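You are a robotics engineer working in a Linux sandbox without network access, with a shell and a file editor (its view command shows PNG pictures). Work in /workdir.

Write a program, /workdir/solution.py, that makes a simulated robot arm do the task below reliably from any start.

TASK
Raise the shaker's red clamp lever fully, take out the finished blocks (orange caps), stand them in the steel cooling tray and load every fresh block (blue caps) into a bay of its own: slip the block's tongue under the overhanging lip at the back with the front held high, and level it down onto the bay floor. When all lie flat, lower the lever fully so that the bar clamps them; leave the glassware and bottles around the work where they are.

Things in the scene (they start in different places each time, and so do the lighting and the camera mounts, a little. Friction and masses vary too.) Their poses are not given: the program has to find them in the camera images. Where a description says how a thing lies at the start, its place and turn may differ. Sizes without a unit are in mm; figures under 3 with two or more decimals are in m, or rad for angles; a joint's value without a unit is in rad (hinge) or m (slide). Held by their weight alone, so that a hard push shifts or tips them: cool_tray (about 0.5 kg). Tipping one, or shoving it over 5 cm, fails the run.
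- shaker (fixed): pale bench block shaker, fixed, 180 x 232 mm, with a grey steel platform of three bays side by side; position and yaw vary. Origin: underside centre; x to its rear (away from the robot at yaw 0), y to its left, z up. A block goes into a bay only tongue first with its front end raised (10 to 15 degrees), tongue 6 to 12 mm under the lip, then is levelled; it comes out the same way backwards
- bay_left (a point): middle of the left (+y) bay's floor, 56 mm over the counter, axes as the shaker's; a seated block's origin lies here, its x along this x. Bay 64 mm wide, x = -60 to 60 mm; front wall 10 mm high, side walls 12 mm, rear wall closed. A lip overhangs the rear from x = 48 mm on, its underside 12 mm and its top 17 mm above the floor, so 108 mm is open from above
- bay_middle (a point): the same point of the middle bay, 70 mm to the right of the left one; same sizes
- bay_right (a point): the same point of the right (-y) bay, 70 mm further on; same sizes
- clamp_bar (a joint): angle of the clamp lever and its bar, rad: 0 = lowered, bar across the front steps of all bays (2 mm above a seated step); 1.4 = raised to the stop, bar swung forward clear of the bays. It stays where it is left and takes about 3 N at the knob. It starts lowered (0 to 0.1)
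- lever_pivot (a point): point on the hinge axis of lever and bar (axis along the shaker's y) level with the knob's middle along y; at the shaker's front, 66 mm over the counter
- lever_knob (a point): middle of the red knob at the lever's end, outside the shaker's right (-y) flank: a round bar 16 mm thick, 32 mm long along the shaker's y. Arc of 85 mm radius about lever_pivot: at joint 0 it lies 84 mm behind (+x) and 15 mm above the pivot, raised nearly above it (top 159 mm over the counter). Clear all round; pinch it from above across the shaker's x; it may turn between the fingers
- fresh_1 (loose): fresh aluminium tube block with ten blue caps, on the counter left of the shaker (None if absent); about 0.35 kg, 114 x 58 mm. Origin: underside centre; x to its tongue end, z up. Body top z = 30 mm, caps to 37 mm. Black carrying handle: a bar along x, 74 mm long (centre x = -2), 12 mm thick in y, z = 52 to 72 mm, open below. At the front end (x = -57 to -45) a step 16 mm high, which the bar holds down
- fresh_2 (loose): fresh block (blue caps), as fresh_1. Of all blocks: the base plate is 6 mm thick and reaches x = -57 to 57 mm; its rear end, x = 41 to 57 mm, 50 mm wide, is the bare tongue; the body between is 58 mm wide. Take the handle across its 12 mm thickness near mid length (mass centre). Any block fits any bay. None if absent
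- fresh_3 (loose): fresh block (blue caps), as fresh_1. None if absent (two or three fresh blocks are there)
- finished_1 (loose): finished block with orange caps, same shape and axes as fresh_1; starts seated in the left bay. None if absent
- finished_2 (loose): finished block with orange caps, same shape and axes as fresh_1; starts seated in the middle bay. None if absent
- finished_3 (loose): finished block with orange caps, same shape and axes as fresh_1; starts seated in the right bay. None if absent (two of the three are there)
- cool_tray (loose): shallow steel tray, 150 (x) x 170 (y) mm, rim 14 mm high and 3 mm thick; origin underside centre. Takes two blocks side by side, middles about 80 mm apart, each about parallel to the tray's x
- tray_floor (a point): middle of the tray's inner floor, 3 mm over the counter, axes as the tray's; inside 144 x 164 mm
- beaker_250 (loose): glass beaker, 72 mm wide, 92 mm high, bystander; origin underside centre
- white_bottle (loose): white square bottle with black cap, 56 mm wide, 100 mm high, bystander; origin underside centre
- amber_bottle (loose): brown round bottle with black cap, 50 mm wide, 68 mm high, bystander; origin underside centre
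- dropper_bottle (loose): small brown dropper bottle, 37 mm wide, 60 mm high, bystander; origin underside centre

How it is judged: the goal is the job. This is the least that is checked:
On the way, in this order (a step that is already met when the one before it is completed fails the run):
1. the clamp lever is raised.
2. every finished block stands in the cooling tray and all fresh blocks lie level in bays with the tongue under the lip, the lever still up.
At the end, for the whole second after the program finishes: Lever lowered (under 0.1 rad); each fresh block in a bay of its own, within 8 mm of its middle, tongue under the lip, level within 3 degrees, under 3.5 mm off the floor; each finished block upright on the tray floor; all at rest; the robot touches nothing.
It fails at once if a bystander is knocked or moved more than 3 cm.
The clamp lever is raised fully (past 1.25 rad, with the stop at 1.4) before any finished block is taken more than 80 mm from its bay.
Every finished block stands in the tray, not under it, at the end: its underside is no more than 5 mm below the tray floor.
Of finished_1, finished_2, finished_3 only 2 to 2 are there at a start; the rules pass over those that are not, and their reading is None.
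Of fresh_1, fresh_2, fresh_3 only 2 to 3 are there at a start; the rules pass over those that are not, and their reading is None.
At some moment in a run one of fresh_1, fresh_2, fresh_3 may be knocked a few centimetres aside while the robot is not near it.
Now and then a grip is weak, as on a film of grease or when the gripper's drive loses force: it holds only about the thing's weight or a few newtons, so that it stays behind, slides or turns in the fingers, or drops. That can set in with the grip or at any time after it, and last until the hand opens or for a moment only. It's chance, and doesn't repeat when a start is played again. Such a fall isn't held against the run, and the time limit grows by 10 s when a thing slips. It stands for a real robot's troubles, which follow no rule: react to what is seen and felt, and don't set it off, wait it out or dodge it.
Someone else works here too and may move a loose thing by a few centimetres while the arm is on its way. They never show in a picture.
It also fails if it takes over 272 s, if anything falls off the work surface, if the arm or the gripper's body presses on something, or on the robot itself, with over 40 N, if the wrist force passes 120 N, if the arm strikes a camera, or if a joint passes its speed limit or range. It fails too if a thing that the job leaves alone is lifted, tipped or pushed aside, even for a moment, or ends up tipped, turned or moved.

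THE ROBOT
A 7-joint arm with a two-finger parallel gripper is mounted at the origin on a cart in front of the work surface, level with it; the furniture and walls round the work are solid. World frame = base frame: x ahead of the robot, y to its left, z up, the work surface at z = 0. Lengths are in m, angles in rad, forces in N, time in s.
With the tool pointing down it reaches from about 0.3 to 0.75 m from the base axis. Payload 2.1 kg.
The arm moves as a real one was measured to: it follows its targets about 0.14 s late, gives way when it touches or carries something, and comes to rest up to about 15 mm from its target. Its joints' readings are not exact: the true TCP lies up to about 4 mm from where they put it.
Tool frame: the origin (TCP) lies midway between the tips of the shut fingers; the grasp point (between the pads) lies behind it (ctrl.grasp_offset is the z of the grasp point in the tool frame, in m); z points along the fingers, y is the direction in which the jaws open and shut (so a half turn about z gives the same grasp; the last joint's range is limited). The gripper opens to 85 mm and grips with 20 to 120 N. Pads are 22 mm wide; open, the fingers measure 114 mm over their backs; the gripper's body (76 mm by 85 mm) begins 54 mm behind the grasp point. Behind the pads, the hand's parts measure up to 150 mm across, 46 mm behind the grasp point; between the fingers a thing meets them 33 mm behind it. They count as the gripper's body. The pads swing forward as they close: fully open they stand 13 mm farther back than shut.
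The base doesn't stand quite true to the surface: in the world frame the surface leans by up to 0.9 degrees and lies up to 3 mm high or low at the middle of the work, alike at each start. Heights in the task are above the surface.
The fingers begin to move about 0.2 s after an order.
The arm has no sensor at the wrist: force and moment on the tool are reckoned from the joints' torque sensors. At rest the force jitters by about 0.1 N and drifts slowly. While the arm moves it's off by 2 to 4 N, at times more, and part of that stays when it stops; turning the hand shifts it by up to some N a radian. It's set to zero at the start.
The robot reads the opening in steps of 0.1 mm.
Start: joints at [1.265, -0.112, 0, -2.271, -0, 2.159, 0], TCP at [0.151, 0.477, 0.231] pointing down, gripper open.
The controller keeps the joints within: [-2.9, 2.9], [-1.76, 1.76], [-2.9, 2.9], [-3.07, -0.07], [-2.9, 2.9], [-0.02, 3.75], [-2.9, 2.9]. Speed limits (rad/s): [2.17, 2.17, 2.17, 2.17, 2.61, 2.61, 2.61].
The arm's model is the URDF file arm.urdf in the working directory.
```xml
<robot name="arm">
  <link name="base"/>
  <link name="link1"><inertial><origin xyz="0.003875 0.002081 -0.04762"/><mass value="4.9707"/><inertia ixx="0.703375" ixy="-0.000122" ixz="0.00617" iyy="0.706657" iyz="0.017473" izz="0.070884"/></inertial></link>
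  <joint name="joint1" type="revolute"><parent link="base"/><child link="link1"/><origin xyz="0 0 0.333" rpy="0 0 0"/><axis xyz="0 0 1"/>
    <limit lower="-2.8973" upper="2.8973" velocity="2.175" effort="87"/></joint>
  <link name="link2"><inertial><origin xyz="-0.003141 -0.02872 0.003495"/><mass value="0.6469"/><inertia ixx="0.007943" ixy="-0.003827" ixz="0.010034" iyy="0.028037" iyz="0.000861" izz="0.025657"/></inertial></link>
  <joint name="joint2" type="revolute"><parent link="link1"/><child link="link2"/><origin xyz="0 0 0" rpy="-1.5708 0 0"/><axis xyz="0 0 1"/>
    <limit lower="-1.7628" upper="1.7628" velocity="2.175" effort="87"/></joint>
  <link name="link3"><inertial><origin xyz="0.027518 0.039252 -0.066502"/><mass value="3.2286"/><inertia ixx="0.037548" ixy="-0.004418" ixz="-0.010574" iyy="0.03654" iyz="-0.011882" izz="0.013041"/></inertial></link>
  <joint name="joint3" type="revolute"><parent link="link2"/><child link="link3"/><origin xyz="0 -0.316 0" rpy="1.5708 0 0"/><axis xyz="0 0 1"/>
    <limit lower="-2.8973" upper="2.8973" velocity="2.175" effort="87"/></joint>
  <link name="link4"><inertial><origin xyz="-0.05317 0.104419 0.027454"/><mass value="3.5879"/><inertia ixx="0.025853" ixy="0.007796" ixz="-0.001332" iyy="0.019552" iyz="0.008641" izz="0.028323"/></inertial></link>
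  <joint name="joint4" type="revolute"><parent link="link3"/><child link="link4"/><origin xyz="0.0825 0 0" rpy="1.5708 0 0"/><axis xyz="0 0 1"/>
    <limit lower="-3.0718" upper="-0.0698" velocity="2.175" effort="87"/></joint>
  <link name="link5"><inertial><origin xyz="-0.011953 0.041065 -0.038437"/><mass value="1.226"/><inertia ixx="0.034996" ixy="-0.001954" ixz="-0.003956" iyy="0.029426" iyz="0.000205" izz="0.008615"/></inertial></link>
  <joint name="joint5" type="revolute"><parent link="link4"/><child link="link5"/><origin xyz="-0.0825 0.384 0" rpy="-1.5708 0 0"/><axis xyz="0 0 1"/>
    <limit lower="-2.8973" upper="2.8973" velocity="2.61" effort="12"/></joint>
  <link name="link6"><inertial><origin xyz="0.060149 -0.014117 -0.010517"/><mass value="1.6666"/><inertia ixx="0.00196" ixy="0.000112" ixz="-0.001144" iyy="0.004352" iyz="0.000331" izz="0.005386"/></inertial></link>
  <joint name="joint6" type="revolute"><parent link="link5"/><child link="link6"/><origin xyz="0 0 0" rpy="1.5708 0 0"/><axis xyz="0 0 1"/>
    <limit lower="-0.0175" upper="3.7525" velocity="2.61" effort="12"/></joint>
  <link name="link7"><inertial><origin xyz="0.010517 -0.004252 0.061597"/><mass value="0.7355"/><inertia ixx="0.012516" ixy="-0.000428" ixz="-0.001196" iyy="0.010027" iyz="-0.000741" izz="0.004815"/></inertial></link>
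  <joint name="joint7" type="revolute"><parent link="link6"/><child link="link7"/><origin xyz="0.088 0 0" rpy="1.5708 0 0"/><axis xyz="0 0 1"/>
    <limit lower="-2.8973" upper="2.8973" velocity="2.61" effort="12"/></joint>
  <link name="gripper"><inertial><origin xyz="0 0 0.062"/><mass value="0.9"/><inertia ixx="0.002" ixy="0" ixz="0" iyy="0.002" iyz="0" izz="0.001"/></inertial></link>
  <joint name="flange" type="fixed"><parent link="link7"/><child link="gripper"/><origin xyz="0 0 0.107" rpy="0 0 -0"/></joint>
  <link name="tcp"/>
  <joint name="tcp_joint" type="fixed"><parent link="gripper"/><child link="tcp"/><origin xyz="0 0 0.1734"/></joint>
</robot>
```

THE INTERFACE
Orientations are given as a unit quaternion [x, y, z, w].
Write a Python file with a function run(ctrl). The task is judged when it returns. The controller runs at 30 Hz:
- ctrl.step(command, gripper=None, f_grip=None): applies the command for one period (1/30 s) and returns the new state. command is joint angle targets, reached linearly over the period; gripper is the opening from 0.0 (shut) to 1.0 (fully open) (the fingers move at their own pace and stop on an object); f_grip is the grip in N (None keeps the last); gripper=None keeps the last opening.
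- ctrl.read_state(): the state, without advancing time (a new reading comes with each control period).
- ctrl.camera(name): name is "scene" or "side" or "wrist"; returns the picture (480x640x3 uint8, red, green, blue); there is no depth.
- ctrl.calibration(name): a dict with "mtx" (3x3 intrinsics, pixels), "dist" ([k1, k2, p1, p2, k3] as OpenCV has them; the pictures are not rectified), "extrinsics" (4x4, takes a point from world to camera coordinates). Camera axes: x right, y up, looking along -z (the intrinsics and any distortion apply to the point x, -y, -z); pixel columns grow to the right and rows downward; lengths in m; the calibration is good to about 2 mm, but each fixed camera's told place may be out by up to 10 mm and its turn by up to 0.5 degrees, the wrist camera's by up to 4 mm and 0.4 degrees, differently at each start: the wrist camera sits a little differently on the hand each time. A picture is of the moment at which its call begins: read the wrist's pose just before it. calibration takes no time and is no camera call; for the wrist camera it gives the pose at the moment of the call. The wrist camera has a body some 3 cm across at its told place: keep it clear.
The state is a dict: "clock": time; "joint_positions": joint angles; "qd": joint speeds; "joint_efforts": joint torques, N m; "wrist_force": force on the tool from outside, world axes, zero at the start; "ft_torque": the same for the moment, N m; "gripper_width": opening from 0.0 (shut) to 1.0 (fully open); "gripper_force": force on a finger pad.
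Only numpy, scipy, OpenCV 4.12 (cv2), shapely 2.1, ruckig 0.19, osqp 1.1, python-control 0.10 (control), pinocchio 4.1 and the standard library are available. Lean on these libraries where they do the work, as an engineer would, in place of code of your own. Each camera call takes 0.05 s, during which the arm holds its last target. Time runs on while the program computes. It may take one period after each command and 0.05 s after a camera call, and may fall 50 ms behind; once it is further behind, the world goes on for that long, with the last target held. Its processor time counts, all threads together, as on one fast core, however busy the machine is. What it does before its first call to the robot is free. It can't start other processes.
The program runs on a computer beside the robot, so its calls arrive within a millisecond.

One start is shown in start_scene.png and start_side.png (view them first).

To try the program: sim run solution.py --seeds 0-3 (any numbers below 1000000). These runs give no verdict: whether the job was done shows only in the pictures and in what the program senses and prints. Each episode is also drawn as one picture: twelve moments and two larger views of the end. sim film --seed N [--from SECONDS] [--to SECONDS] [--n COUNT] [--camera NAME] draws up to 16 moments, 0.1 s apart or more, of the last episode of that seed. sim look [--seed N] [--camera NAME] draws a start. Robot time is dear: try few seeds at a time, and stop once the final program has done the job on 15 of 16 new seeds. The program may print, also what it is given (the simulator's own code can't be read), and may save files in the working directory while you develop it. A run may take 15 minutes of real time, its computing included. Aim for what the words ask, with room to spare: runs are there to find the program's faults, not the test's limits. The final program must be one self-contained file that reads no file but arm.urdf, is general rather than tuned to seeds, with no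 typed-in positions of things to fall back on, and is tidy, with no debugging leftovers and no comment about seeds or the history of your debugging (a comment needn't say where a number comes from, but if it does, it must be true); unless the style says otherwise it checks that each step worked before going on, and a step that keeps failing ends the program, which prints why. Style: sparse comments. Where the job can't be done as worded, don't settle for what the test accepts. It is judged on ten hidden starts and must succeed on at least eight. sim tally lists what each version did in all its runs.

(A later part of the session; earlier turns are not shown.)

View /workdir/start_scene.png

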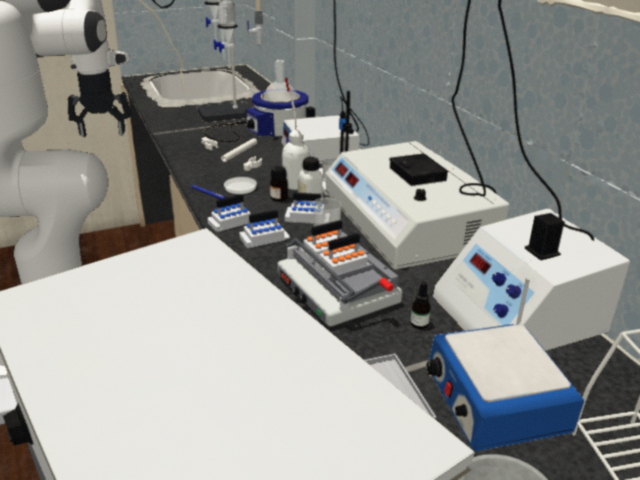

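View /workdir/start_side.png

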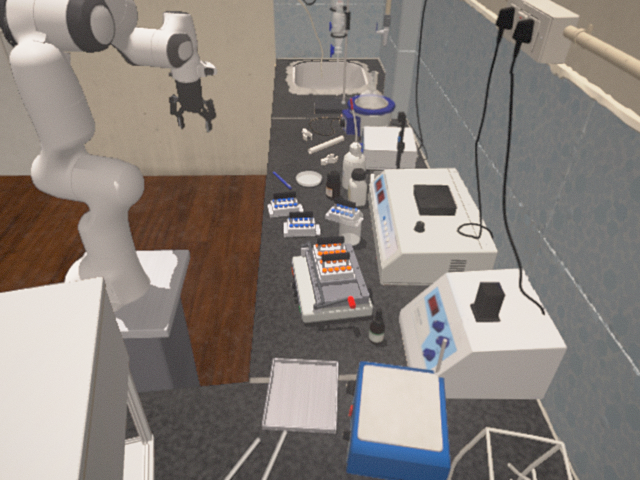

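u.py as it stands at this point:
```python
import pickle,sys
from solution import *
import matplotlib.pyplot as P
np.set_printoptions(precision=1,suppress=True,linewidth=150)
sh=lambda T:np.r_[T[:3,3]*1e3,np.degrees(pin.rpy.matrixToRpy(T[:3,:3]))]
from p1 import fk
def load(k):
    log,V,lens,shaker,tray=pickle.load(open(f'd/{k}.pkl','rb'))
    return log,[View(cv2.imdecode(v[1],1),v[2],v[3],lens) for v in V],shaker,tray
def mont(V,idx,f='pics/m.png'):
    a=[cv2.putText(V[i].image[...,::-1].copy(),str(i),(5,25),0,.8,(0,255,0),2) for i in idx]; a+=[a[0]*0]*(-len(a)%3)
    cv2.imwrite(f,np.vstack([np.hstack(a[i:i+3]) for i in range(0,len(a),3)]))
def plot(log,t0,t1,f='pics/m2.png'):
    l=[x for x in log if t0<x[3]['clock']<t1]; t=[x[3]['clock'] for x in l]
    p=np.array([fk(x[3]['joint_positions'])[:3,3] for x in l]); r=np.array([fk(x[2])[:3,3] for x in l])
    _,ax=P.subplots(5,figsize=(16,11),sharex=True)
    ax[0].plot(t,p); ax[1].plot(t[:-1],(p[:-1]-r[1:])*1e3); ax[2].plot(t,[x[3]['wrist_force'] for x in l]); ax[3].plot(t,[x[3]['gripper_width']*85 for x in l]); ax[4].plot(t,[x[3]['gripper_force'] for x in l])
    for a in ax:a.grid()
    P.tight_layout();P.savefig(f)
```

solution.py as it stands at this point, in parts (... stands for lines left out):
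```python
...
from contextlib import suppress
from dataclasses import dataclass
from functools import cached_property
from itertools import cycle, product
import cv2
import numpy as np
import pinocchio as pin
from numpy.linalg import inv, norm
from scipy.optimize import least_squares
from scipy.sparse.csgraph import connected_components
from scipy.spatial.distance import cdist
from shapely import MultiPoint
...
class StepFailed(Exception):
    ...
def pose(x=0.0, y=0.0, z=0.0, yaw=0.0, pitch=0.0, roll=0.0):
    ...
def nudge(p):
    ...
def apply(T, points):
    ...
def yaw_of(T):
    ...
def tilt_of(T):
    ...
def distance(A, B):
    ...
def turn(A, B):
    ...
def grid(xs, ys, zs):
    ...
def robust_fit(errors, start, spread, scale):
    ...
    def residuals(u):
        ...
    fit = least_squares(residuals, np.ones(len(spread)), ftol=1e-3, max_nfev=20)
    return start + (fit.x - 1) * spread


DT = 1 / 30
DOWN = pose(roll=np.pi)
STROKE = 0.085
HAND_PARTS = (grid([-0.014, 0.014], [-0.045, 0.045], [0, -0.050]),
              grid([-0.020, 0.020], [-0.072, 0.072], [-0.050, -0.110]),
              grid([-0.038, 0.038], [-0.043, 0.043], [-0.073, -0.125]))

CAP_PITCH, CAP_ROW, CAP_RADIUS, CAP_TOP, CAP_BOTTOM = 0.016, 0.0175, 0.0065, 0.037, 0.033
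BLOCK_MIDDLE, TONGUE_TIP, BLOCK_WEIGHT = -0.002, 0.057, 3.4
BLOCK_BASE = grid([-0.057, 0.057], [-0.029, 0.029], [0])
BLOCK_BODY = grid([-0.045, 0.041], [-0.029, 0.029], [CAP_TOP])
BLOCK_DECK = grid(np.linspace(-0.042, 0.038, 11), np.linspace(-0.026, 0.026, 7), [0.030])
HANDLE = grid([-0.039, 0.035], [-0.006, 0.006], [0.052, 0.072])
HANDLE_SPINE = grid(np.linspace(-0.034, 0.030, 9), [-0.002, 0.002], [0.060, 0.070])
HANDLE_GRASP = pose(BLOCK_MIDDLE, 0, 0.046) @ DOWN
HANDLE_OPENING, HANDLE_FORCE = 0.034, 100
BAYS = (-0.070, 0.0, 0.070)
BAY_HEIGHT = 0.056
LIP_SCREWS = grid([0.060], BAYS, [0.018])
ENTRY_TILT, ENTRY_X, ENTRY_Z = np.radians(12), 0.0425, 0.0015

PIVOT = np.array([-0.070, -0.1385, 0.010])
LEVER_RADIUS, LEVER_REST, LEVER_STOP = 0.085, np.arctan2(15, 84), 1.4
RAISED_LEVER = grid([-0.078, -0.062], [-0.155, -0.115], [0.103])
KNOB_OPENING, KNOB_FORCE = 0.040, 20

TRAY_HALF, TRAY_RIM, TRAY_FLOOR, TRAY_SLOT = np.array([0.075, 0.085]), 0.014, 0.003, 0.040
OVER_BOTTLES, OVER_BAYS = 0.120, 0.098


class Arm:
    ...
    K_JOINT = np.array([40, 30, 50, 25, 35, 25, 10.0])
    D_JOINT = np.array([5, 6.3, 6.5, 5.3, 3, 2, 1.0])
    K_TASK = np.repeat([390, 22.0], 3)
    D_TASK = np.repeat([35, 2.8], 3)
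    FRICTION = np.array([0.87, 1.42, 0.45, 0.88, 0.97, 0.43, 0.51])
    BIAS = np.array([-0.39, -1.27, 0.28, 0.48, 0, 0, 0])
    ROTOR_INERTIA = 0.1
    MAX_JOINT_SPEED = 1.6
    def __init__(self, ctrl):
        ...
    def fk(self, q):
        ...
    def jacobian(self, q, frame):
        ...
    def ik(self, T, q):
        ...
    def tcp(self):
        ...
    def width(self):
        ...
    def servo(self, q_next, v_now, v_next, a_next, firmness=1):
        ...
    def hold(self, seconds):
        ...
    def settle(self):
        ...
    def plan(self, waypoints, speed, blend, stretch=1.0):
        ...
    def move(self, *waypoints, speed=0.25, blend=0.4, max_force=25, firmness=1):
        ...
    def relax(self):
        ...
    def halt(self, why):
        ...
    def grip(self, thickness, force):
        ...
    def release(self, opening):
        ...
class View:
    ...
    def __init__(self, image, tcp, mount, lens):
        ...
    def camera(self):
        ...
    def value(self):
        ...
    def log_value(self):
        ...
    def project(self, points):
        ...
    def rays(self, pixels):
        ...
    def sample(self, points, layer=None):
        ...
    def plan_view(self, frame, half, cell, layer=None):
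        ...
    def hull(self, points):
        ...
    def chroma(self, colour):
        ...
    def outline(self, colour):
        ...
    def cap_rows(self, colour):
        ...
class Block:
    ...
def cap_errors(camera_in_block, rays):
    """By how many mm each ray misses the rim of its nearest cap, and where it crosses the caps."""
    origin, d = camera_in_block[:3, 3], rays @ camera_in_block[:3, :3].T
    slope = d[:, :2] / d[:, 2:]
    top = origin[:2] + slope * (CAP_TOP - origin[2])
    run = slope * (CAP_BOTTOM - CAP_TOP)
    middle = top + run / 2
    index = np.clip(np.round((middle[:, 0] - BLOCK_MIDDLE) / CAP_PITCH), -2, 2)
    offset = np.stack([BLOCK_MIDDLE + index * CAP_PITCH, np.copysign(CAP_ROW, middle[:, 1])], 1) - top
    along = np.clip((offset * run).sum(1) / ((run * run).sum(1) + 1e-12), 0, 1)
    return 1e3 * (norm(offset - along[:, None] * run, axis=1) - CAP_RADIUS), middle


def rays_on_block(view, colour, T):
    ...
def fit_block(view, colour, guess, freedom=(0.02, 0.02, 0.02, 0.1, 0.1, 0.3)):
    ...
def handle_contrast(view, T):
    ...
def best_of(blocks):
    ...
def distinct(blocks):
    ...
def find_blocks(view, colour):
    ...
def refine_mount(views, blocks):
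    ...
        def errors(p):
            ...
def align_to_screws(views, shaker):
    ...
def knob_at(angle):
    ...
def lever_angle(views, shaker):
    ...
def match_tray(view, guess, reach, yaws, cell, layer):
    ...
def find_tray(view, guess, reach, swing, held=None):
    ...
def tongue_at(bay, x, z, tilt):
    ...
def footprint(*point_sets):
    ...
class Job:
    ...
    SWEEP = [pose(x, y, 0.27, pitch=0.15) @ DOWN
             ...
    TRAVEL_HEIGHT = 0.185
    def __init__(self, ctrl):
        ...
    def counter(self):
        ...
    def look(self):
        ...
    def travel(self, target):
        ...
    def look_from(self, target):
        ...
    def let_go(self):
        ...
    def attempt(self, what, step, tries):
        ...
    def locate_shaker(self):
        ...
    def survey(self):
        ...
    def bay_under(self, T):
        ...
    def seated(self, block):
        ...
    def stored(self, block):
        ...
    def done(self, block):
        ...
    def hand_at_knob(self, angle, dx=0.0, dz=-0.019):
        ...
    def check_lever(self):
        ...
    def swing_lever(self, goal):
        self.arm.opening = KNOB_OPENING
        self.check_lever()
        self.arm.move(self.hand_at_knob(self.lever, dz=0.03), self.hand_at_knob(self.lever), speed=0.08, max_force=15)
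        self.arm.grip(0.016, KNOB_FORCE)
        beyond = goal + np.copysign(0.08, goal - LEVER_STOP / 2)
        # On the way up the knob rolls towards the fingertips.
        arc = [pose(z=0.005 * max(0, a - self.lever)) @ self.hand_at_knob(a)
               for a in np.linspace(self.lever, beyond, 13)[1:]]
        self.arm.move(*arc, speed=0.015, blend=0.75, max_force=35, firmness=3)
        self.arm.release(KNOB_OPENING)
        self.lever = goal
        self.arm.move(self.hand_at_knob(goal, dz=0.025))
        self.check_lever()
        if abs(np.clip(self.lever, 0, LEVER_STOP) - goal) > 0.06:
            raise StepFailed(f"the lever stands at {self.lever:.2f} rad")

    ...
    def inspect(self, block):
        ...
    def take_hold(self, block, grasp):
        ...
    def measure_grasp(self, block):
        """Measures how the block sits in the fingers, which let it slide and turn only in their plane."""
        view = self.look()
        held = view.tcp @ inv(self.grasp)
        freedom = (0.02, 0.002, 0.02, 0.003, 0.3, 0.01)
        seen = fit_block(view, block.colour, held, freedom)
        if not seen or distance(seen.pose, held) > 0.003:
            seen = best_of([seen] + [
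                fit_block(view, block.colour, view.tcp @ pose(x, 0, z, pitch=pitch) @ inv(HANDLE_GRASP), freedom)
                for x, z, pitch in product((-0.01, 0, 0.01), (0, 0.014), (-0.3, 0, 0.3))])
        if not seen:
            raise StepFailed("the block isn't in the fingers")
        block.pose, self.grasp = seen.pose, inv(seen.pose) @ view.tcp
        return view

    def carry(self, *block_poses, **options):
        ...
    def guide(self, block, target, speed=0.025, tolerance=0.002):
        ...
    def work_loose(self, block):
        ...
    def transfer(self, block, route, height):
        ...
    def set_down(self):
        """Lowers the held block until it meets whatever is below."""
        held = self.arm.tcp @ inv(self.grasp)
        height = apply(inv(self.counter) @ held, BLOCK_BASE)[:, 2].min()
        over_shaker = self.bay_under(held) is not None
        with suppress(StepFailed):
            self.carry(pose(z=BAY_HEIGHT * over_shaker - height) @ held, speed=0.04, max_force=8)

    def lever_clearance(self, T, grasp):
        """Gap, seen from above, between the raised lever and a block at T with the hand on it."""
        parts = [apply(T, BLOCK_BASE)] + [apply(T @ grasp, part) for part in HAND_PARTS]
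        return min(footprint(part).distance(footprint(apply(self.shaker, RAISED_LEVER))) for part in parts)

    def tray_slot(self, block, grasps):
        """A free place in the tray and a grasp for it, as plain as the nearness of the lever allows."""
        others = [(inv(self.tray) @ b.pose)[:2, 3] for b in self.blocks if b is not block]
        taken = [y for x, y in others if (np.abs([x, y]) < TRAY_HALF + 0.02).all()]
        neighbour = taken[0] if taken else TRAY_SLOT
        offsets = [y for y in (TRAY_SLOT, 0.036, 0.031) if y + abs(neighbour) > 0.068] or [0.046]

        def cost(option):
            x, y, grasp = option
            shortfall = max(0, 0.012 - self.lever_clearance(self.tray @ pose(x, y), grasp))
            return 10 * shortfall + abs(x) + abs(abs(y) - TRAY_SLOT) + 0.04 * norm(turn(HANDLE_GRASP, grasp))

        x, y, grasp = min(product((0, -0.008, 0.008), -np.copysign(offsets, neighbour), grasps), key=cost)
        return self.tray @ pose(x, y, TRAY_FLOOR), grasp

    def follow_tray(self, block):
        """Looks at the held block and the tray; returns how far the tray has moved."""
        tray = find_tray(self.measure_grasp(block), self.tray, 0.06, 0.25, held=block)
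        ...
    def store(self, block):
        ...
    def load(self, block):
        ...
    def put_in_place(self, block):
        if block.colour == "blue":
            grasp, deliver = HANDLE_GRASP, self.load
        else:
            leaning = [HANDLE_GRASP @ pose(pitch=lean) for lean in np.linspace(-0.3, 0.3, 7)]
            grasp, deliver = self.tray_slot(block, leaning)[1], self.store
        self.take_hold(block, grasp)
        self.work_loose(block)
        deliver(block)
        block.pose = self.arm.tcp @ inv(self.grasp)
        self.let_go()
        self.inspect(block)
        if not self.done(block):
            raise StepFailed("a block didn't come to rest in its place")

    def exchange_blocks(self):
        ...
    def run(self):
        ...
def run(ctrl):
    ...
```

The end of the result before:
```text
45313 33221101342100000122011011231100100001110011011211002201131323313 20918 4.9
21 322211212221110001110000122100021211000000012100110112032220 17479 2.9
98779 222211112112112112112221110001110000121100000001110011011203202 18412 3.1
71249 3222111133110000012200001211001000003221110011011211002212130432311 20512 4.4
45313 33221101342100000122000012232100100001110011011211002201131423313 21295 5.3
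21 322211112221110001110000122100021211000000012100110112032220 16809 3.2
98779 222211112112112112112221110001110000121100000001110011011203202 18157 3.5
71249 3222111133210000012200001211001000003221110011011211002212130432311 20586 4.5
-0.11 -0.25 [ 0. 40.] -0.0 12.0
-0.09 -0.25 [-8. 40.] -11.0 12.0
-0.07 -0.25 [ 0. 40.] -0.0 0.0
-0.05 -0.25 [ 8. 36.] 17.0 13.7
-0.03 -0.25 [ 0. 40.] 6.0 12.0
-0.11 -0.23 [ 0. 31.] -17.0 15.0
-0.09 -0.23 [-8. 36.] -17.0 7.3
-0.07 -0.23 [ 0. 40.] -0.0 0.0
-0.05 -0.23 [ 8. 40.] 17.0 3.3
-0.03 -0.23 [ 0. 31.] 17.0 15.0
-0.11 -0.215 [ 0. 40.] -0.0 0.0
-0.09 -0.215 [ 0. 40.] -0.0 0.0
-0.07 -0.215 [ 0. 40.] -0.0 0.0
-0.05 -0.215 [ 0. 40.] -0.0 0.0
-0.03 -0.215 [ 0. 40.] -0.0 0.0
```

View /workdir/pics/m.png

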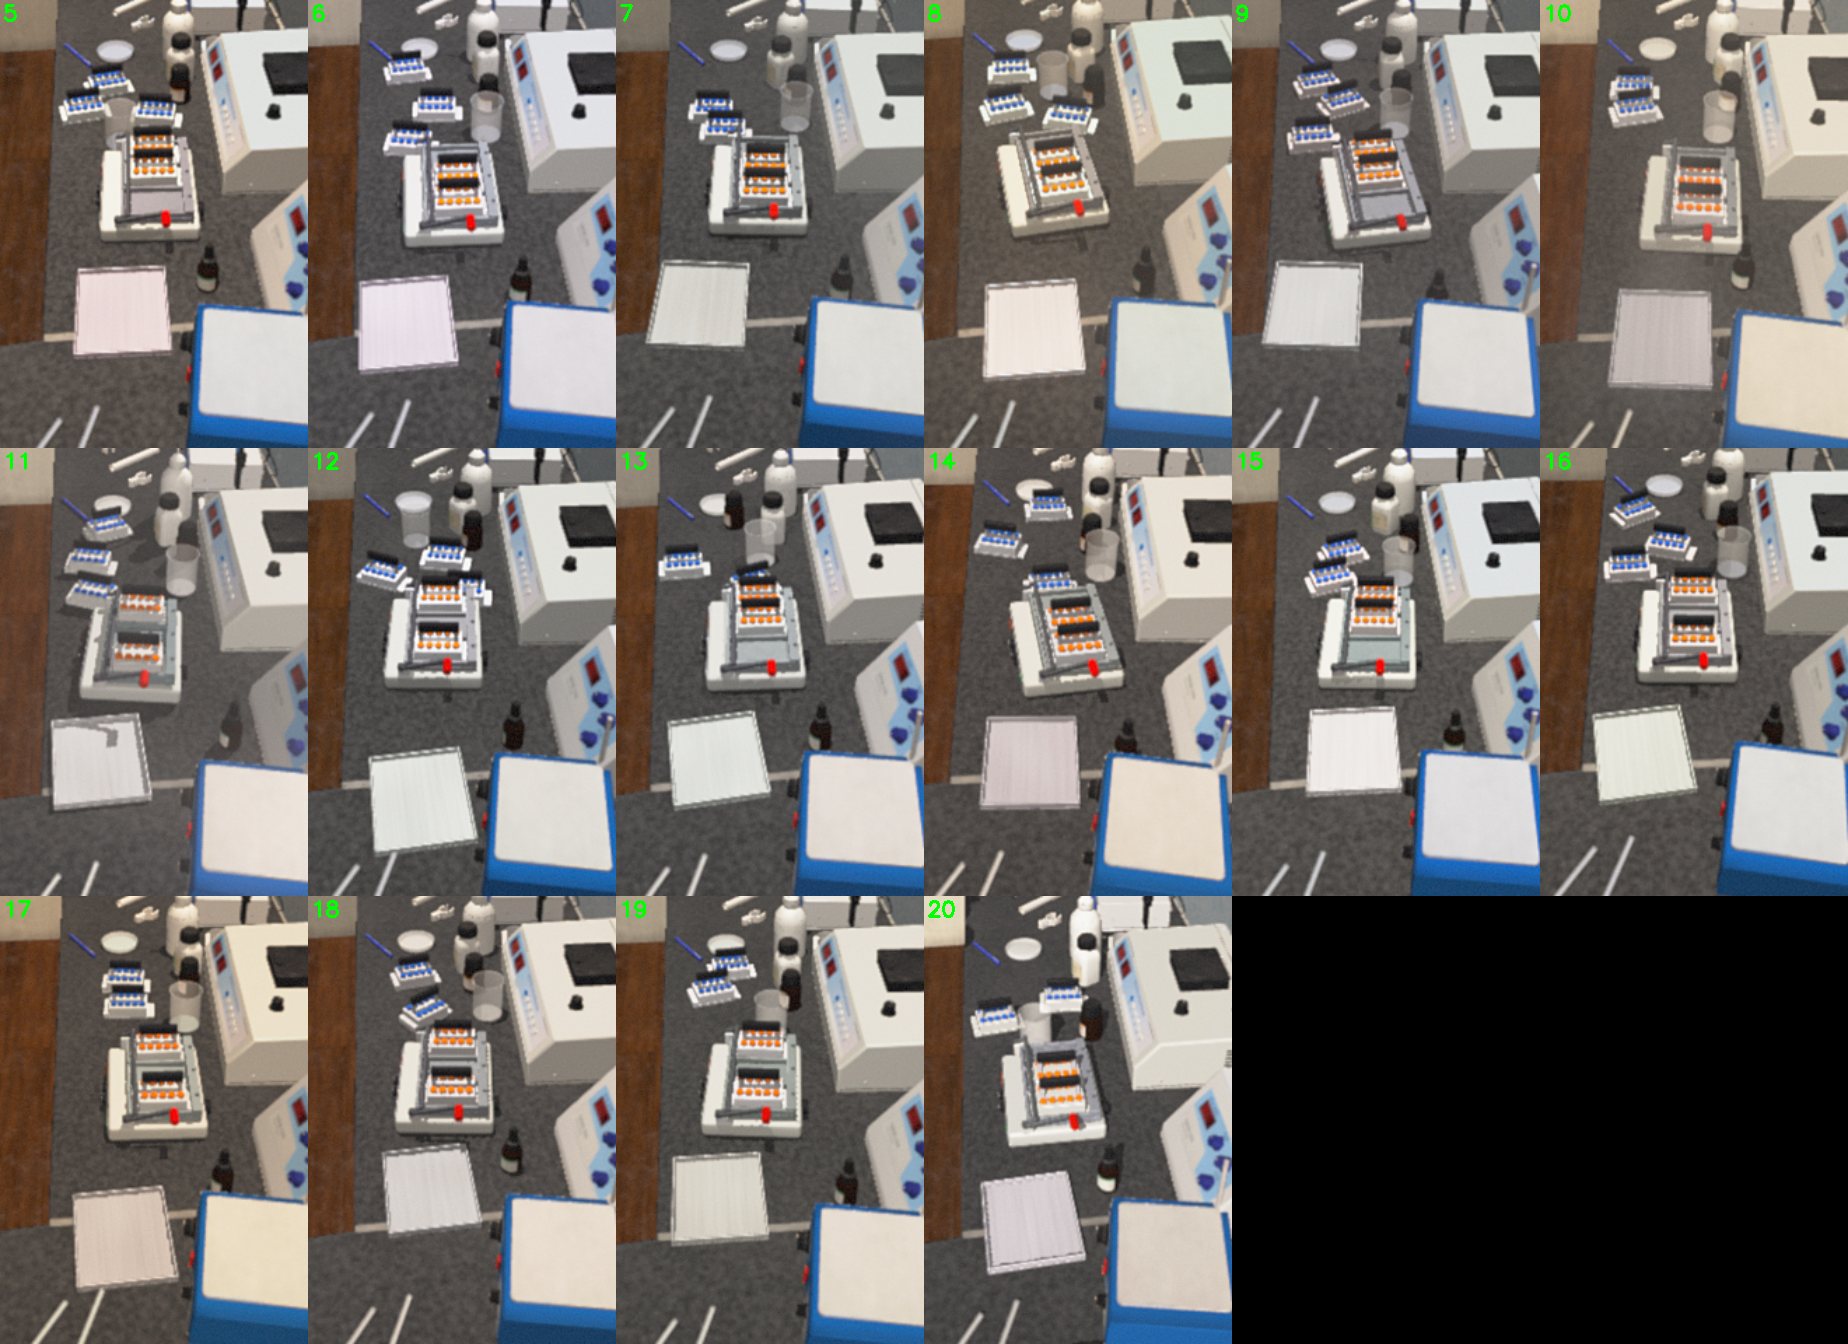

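```bash
cd /workdir; python3 - <<'E'
s=open('solution.py').read()
def R(a,b):
    global s
    assert s.count(a)==1,a
    s=s.replace(a,b)
def B(a,b,c):
    global s
    i=s.index(a); j=s.index(b,i); s=s[:i]+c+s[j:]
B("HAND_PARTS =","\nCAP_PITCH,",'''HAND_PARTS = (grid([-0.014, 0.014], [-0.040, 0.040], [0, -0.035]),
              grid([-0.020, 0.020], [-0.052, 0.052], [-0.035, -0.100]),
              grid([-0.014, 0.014], [-0.070, 0.070], [-0.055, -0.115]),
              grid([-0.038, 0.038], [-0.043, 0.043], [-0.073, -0.170]))
''')
R("KNOB_OPENING, KNOB_FORCE = 0.040, 20","KNOB_RADIUS, KNOB_OPENING, KNOB_FORCE = 0.008, 0.040, 20")
R("grip(0.016, KNOB","grip(2 * KNOB_RADIUS, KNOB")
B("    def lever_clearance(","    def tray_slot(",'''    def knob_clearance(self, hand):
        """Least gap between the raised knob and the hand on its way down to this pose."""
        swept = apply(self.shaker, knob_at(LEVER_STOP) + grid([0], [-0.012, 0.012], np.linspace(-0.06, 0, 7)))
        points = apply(inv(hand), swept)
        outside = np.vstack([np.maximum(part.min(0) - points, points - part.max(0)) for part in HAND_PARTS])
        return (norm(np.maximum(outside, 0), axis=1) + np.minimum(outside.max(1), 0)).min() - KNOB_RADIUS

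''')
B("        neighbour = taken[0]","        x, y, grasp = min(",'''        neighbour = taken[0] if taken else TRAY_SLOT
        if not taken and self.knob_clearance(self.tray @ pose(0, TRAY_SLOT) @ HANDLE_GRASP) < 0:
            neighbour = 0.024
        offsets = [y for y in (TRAY_SLOT, 0.035, 0.030, 0.024) if y + abs(neighbour) > 0.067] or [0.046]

        def cost(option):
            x, y, grasp = option
            shortfall = max(0, 0.010 - self.knob_clearance(self.tray @ pose(x, y, TRAY_FLOOR) @ grasp))
            return 10 * shortfall + abs(x) + abs(abs(y) - TRAY_SLOT) + 0.04 * norm(turn(HANDLE_GRASP, grasp))

''')
R("np.linspace(-0.3, 0.3, 7)]","np.linspace(-0.4, 0.4, 9)]")
R('''pose(x, 0, z, pitch=pitch) @ inv(HANDLE_GRASP), freedom)''','''pose(x, 0, z, pitch=pitch) @ inv(self.grasp), freedom)''')
open('solution.py','w').write(s)
E
python3 -c "
from u import *
j=Job.__new__(Job); j.shaker=np.eye(4)
for y in (-.25,-.23,-.21):
  for x in (-.11,-.09,-.07,-.05,-.03):
    G=[HANDLE_GRASP @ pose(pitch=lean) for lean in np.linspace(-0.4, 0.4, 9)]
    j.tray=pose(x,y,-.056); j.blocks=[]; j.blocks=[Block('o',j.tray_slot(None,G)[0])]
    s,g=j.tray_slot(None,G); print(x,y,sh(inv(j.tray)@j.blocks[0].pose)[:2],sh(inv(j.tray)@s)[:2],sh(g@DOWN)[4].round(),round(j.knob_clearance(s@g)*1e3,1))
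" && cat solution.py wrap.txt > dev.py && sim run dev.py --seeds 2,11,18,19
```

```text
-0.11 -0.25 [  0. -40.] [ 0. 40.] -6.0 12.1
-0.09 -0.25 [  0. -46.] [ 0. 40.] -23.0 10.4
-0.07 -0.25 [  0. -46.] [-8. 30.] -23.0 10.2
-0.05 -0.25 [  0. -46.] [ 8. 40.] 17.0 11.4
-0.03 -0.25 [  0. -40.] [ 0. 40.] 6.0 10.6
-0.11 -0.23 [  0. -46.] [ 0. 40.] -11.0 11.0
-0.09 -0.23 [  0. -46.] [-8. 40.] -23.0 14.9
-0.07 -0.23 [  0. -46.] [-8. 24.] -23.0 -1.8
-0.05 -0.23 [  0. -46.] [ 8. 40.] 23.0 11.9
-0.03 -0.23 [  0. -46.] [ 0. 40.] 17.0 15.8
-0.11 -0.21 [  0. -46.] [ 0. 40.] -11.0 11.0
-0.09 -0.21 [  0. -46.] [-8. 40.] -23.0 14.9
-0.07 -0.21 [  0. -46.] [-8. 40.] -23.0 -5.1
-0.05 -0.21 [  0. -46.] [ 8. 40.] 23.0 11.9
-0.03 -0.21 [  0. -46.] [ 0. 40.] 17.0 15.8
seed 2: ran (155.7 s, 2.22 s of it while the program computed)
  peaks (forces smoothed over 0.04 s; joint_speed as a share of its limit): {'wrist_N': 16.39, 'joint_speed': 0.71}; upsets: ['cool_tray was moved 19 mm at 19.7 s', 'fresh_3 knocked at 53.3 s']
  printed:
    9 s, finding the shaker: the shaker's lip and knob aren't where its blocks suggest
    41 s, exchanging the blocks: the block slides in the fingers
    DONE
    9.1 v4 locate_shaker FAILED the shaker's lip and knob aren't where its blocks suggest
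    17.7 v9 locate_shaker [547.1 -36.5  54.5   0.6   0.2  -6.7] mount [ 1.  -6.5 -0.9 -0.5 -0.6 -0.2] lever 0.060
    19.1 v10 check_lever 0.040
    27.0 v11 check_lever 1.405
    146.2 v79 check_lever 1.405
    154.1 v80 check_lever 0.000
    141.3 v76 survey tray [ 511.8 -337.1   -4.4    0.6    0.1   -1.1]
       blue [ 5.2 70.1 -1.8  0.9 -4.4 -0. ]
       orange tray [ 4.5 39.4  0.4 -0.7 -3.9 -0.5]
       blue [ 4.4 -1.4 -2.2 -0.3 -2.9  0.3]
       orange tray [  1.6 -40.    0.5   0.1  -1.5   0.2]
       blue [  3.3 -71.8  -1.7  -0.   -1.9   0.5]
    log 21 real 330 views 81
seed 11: ran (93.57 s, 2.58 s of it while the program computed)
  peaks (forces smoothed over 0.04 s; joint_speed as a share of its limit): {'wrist_N': 10.77, 'joint_speed': 0.71}; upsets: ['fresh_3 knocked at 23.2 s']
  printed:
    49 s, exchanging the blocks: the block slides in the fingers
    58 s, exchanging the blocks: only 3 of 4 blue blocks are visible
    65 s, exchanging the blocks: only 3 of 4 blue blocks are visible
    71 s, exchanging the blocks: only 3 of 4 blue blocks are visible
    78 s, exchanging the blocks: only 3 of 4 blue blocks are visible
    85 s, exchanging the blocks: only 3 of 4 blue blocks are visible
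    92 s, exchanging the blocks: only 3 of 4 blue blocks are visible
    STOPPED exchanging the blocks failed 7 times, the last time because only 3 of 4 blue blocks are visible
    9.2 v4 locate_shaker [541.8 -28.3  54.8   0.9   0.2  -8.2] mount [ 0.6 -6.6 -1.6 -0.5 -0.7  0. ] lever 0.095
    10.4 v5 check_lever 0.060
    17.9 v6 check_lever 1.395
    91.8 v53 survey FAILED only 3 of 4 blue blocks are visible
    log 63490 real 211 views 54
seed 18: ran (109.96 s, 0.69 s of it while the program computed)
  peaks (forces smoothed over 0.04 s; joint_speed as a share of its limit): {'wrist_N': 15.06, 'joint_speed': 0.73}; upsets: ['fresh_2 knocked at 7.8 s', 'cool_tray was moved 35 mm at 9.8 s']
  printed:
    DONE
    9.2 v4 locate_shaker [552.5 -20.1  55.    1.    0.2  -6.9] mount [ 0.3 -6.5  2.6 -0.5 -0.4 -0.1] lever 0.055
    10.4 v5 check_lever 0.025
    18.3 v6 check_lever 1.405
    100.9 v54 check_lever 1.405
    108.6 v55 check_lever 0.000
    97.2 v52 survey tray [ 521.6 -234.9   -4.7    1.     0.1    1.7]
       blue [ 4.4  1.9 -1.6  2.2 -2.7  0.1]
       orange tray [  2.  -41.1   2.4   0.3  -1.7   0.1]
       blue [ 3.1 68.4 -1.2 -0.8 -0.8 -0. ]
       orange tray [ 1.4 37.7  2.7 -0.4 -0.7  0.1]
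    log 23718 real 231 views 56
seed 19: ran (21.57 s, 0.2 s of it while the program computed)
  peaks (forces smoothed over 0.04 s; joint_speed as a share of its limit): {'wrist_N': 24.61, 'joint_speed': 0.72}; upsets: ['fresh_3 knocked at 12.3 s']
  printed:
    18 s, raising the lever: the lever's knob isn't visible
    19 s, raising the lever: the lever's knob isn't visible
    20 s, raising the lever: the lever's knob isn't visible
    20 s, raising the lever: the lever's knob isn't visible
    STOPPED raising the lever failed 4 times, the last time because the lever's knob isn't visible
    9.2 v4 locate_shaker [553.  -11.7  55.    1.    0.   -7.5] mount [ 2.9 -5.5  0.3 -0.8 -0.3 -0.2] lever 0.060
    10.5 v5 check_lever -0.025
    18.5 v6 check_lever FAILED the lever's knob isn't visible
    19.1 v7 check_lever FAILED the lever's knob isn't visible
    19.6 v8 check_lever FAILED the lever's knob isn't visible
    20.2 v9 check_lever FAILED the lever's knob isn't visible
    log 92509 real 38 views 10
seed 2 drawn, picture: /workdir/pics/film_11_2.png
seed 11 drawn, picture: /workdir/pics/film_11_11.png
seed 18 drawn, picture: /workdir/pics/film_11_18.png
seed 19 drawn, picture: /workdir/pics/film_11_19.png
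4 run
```

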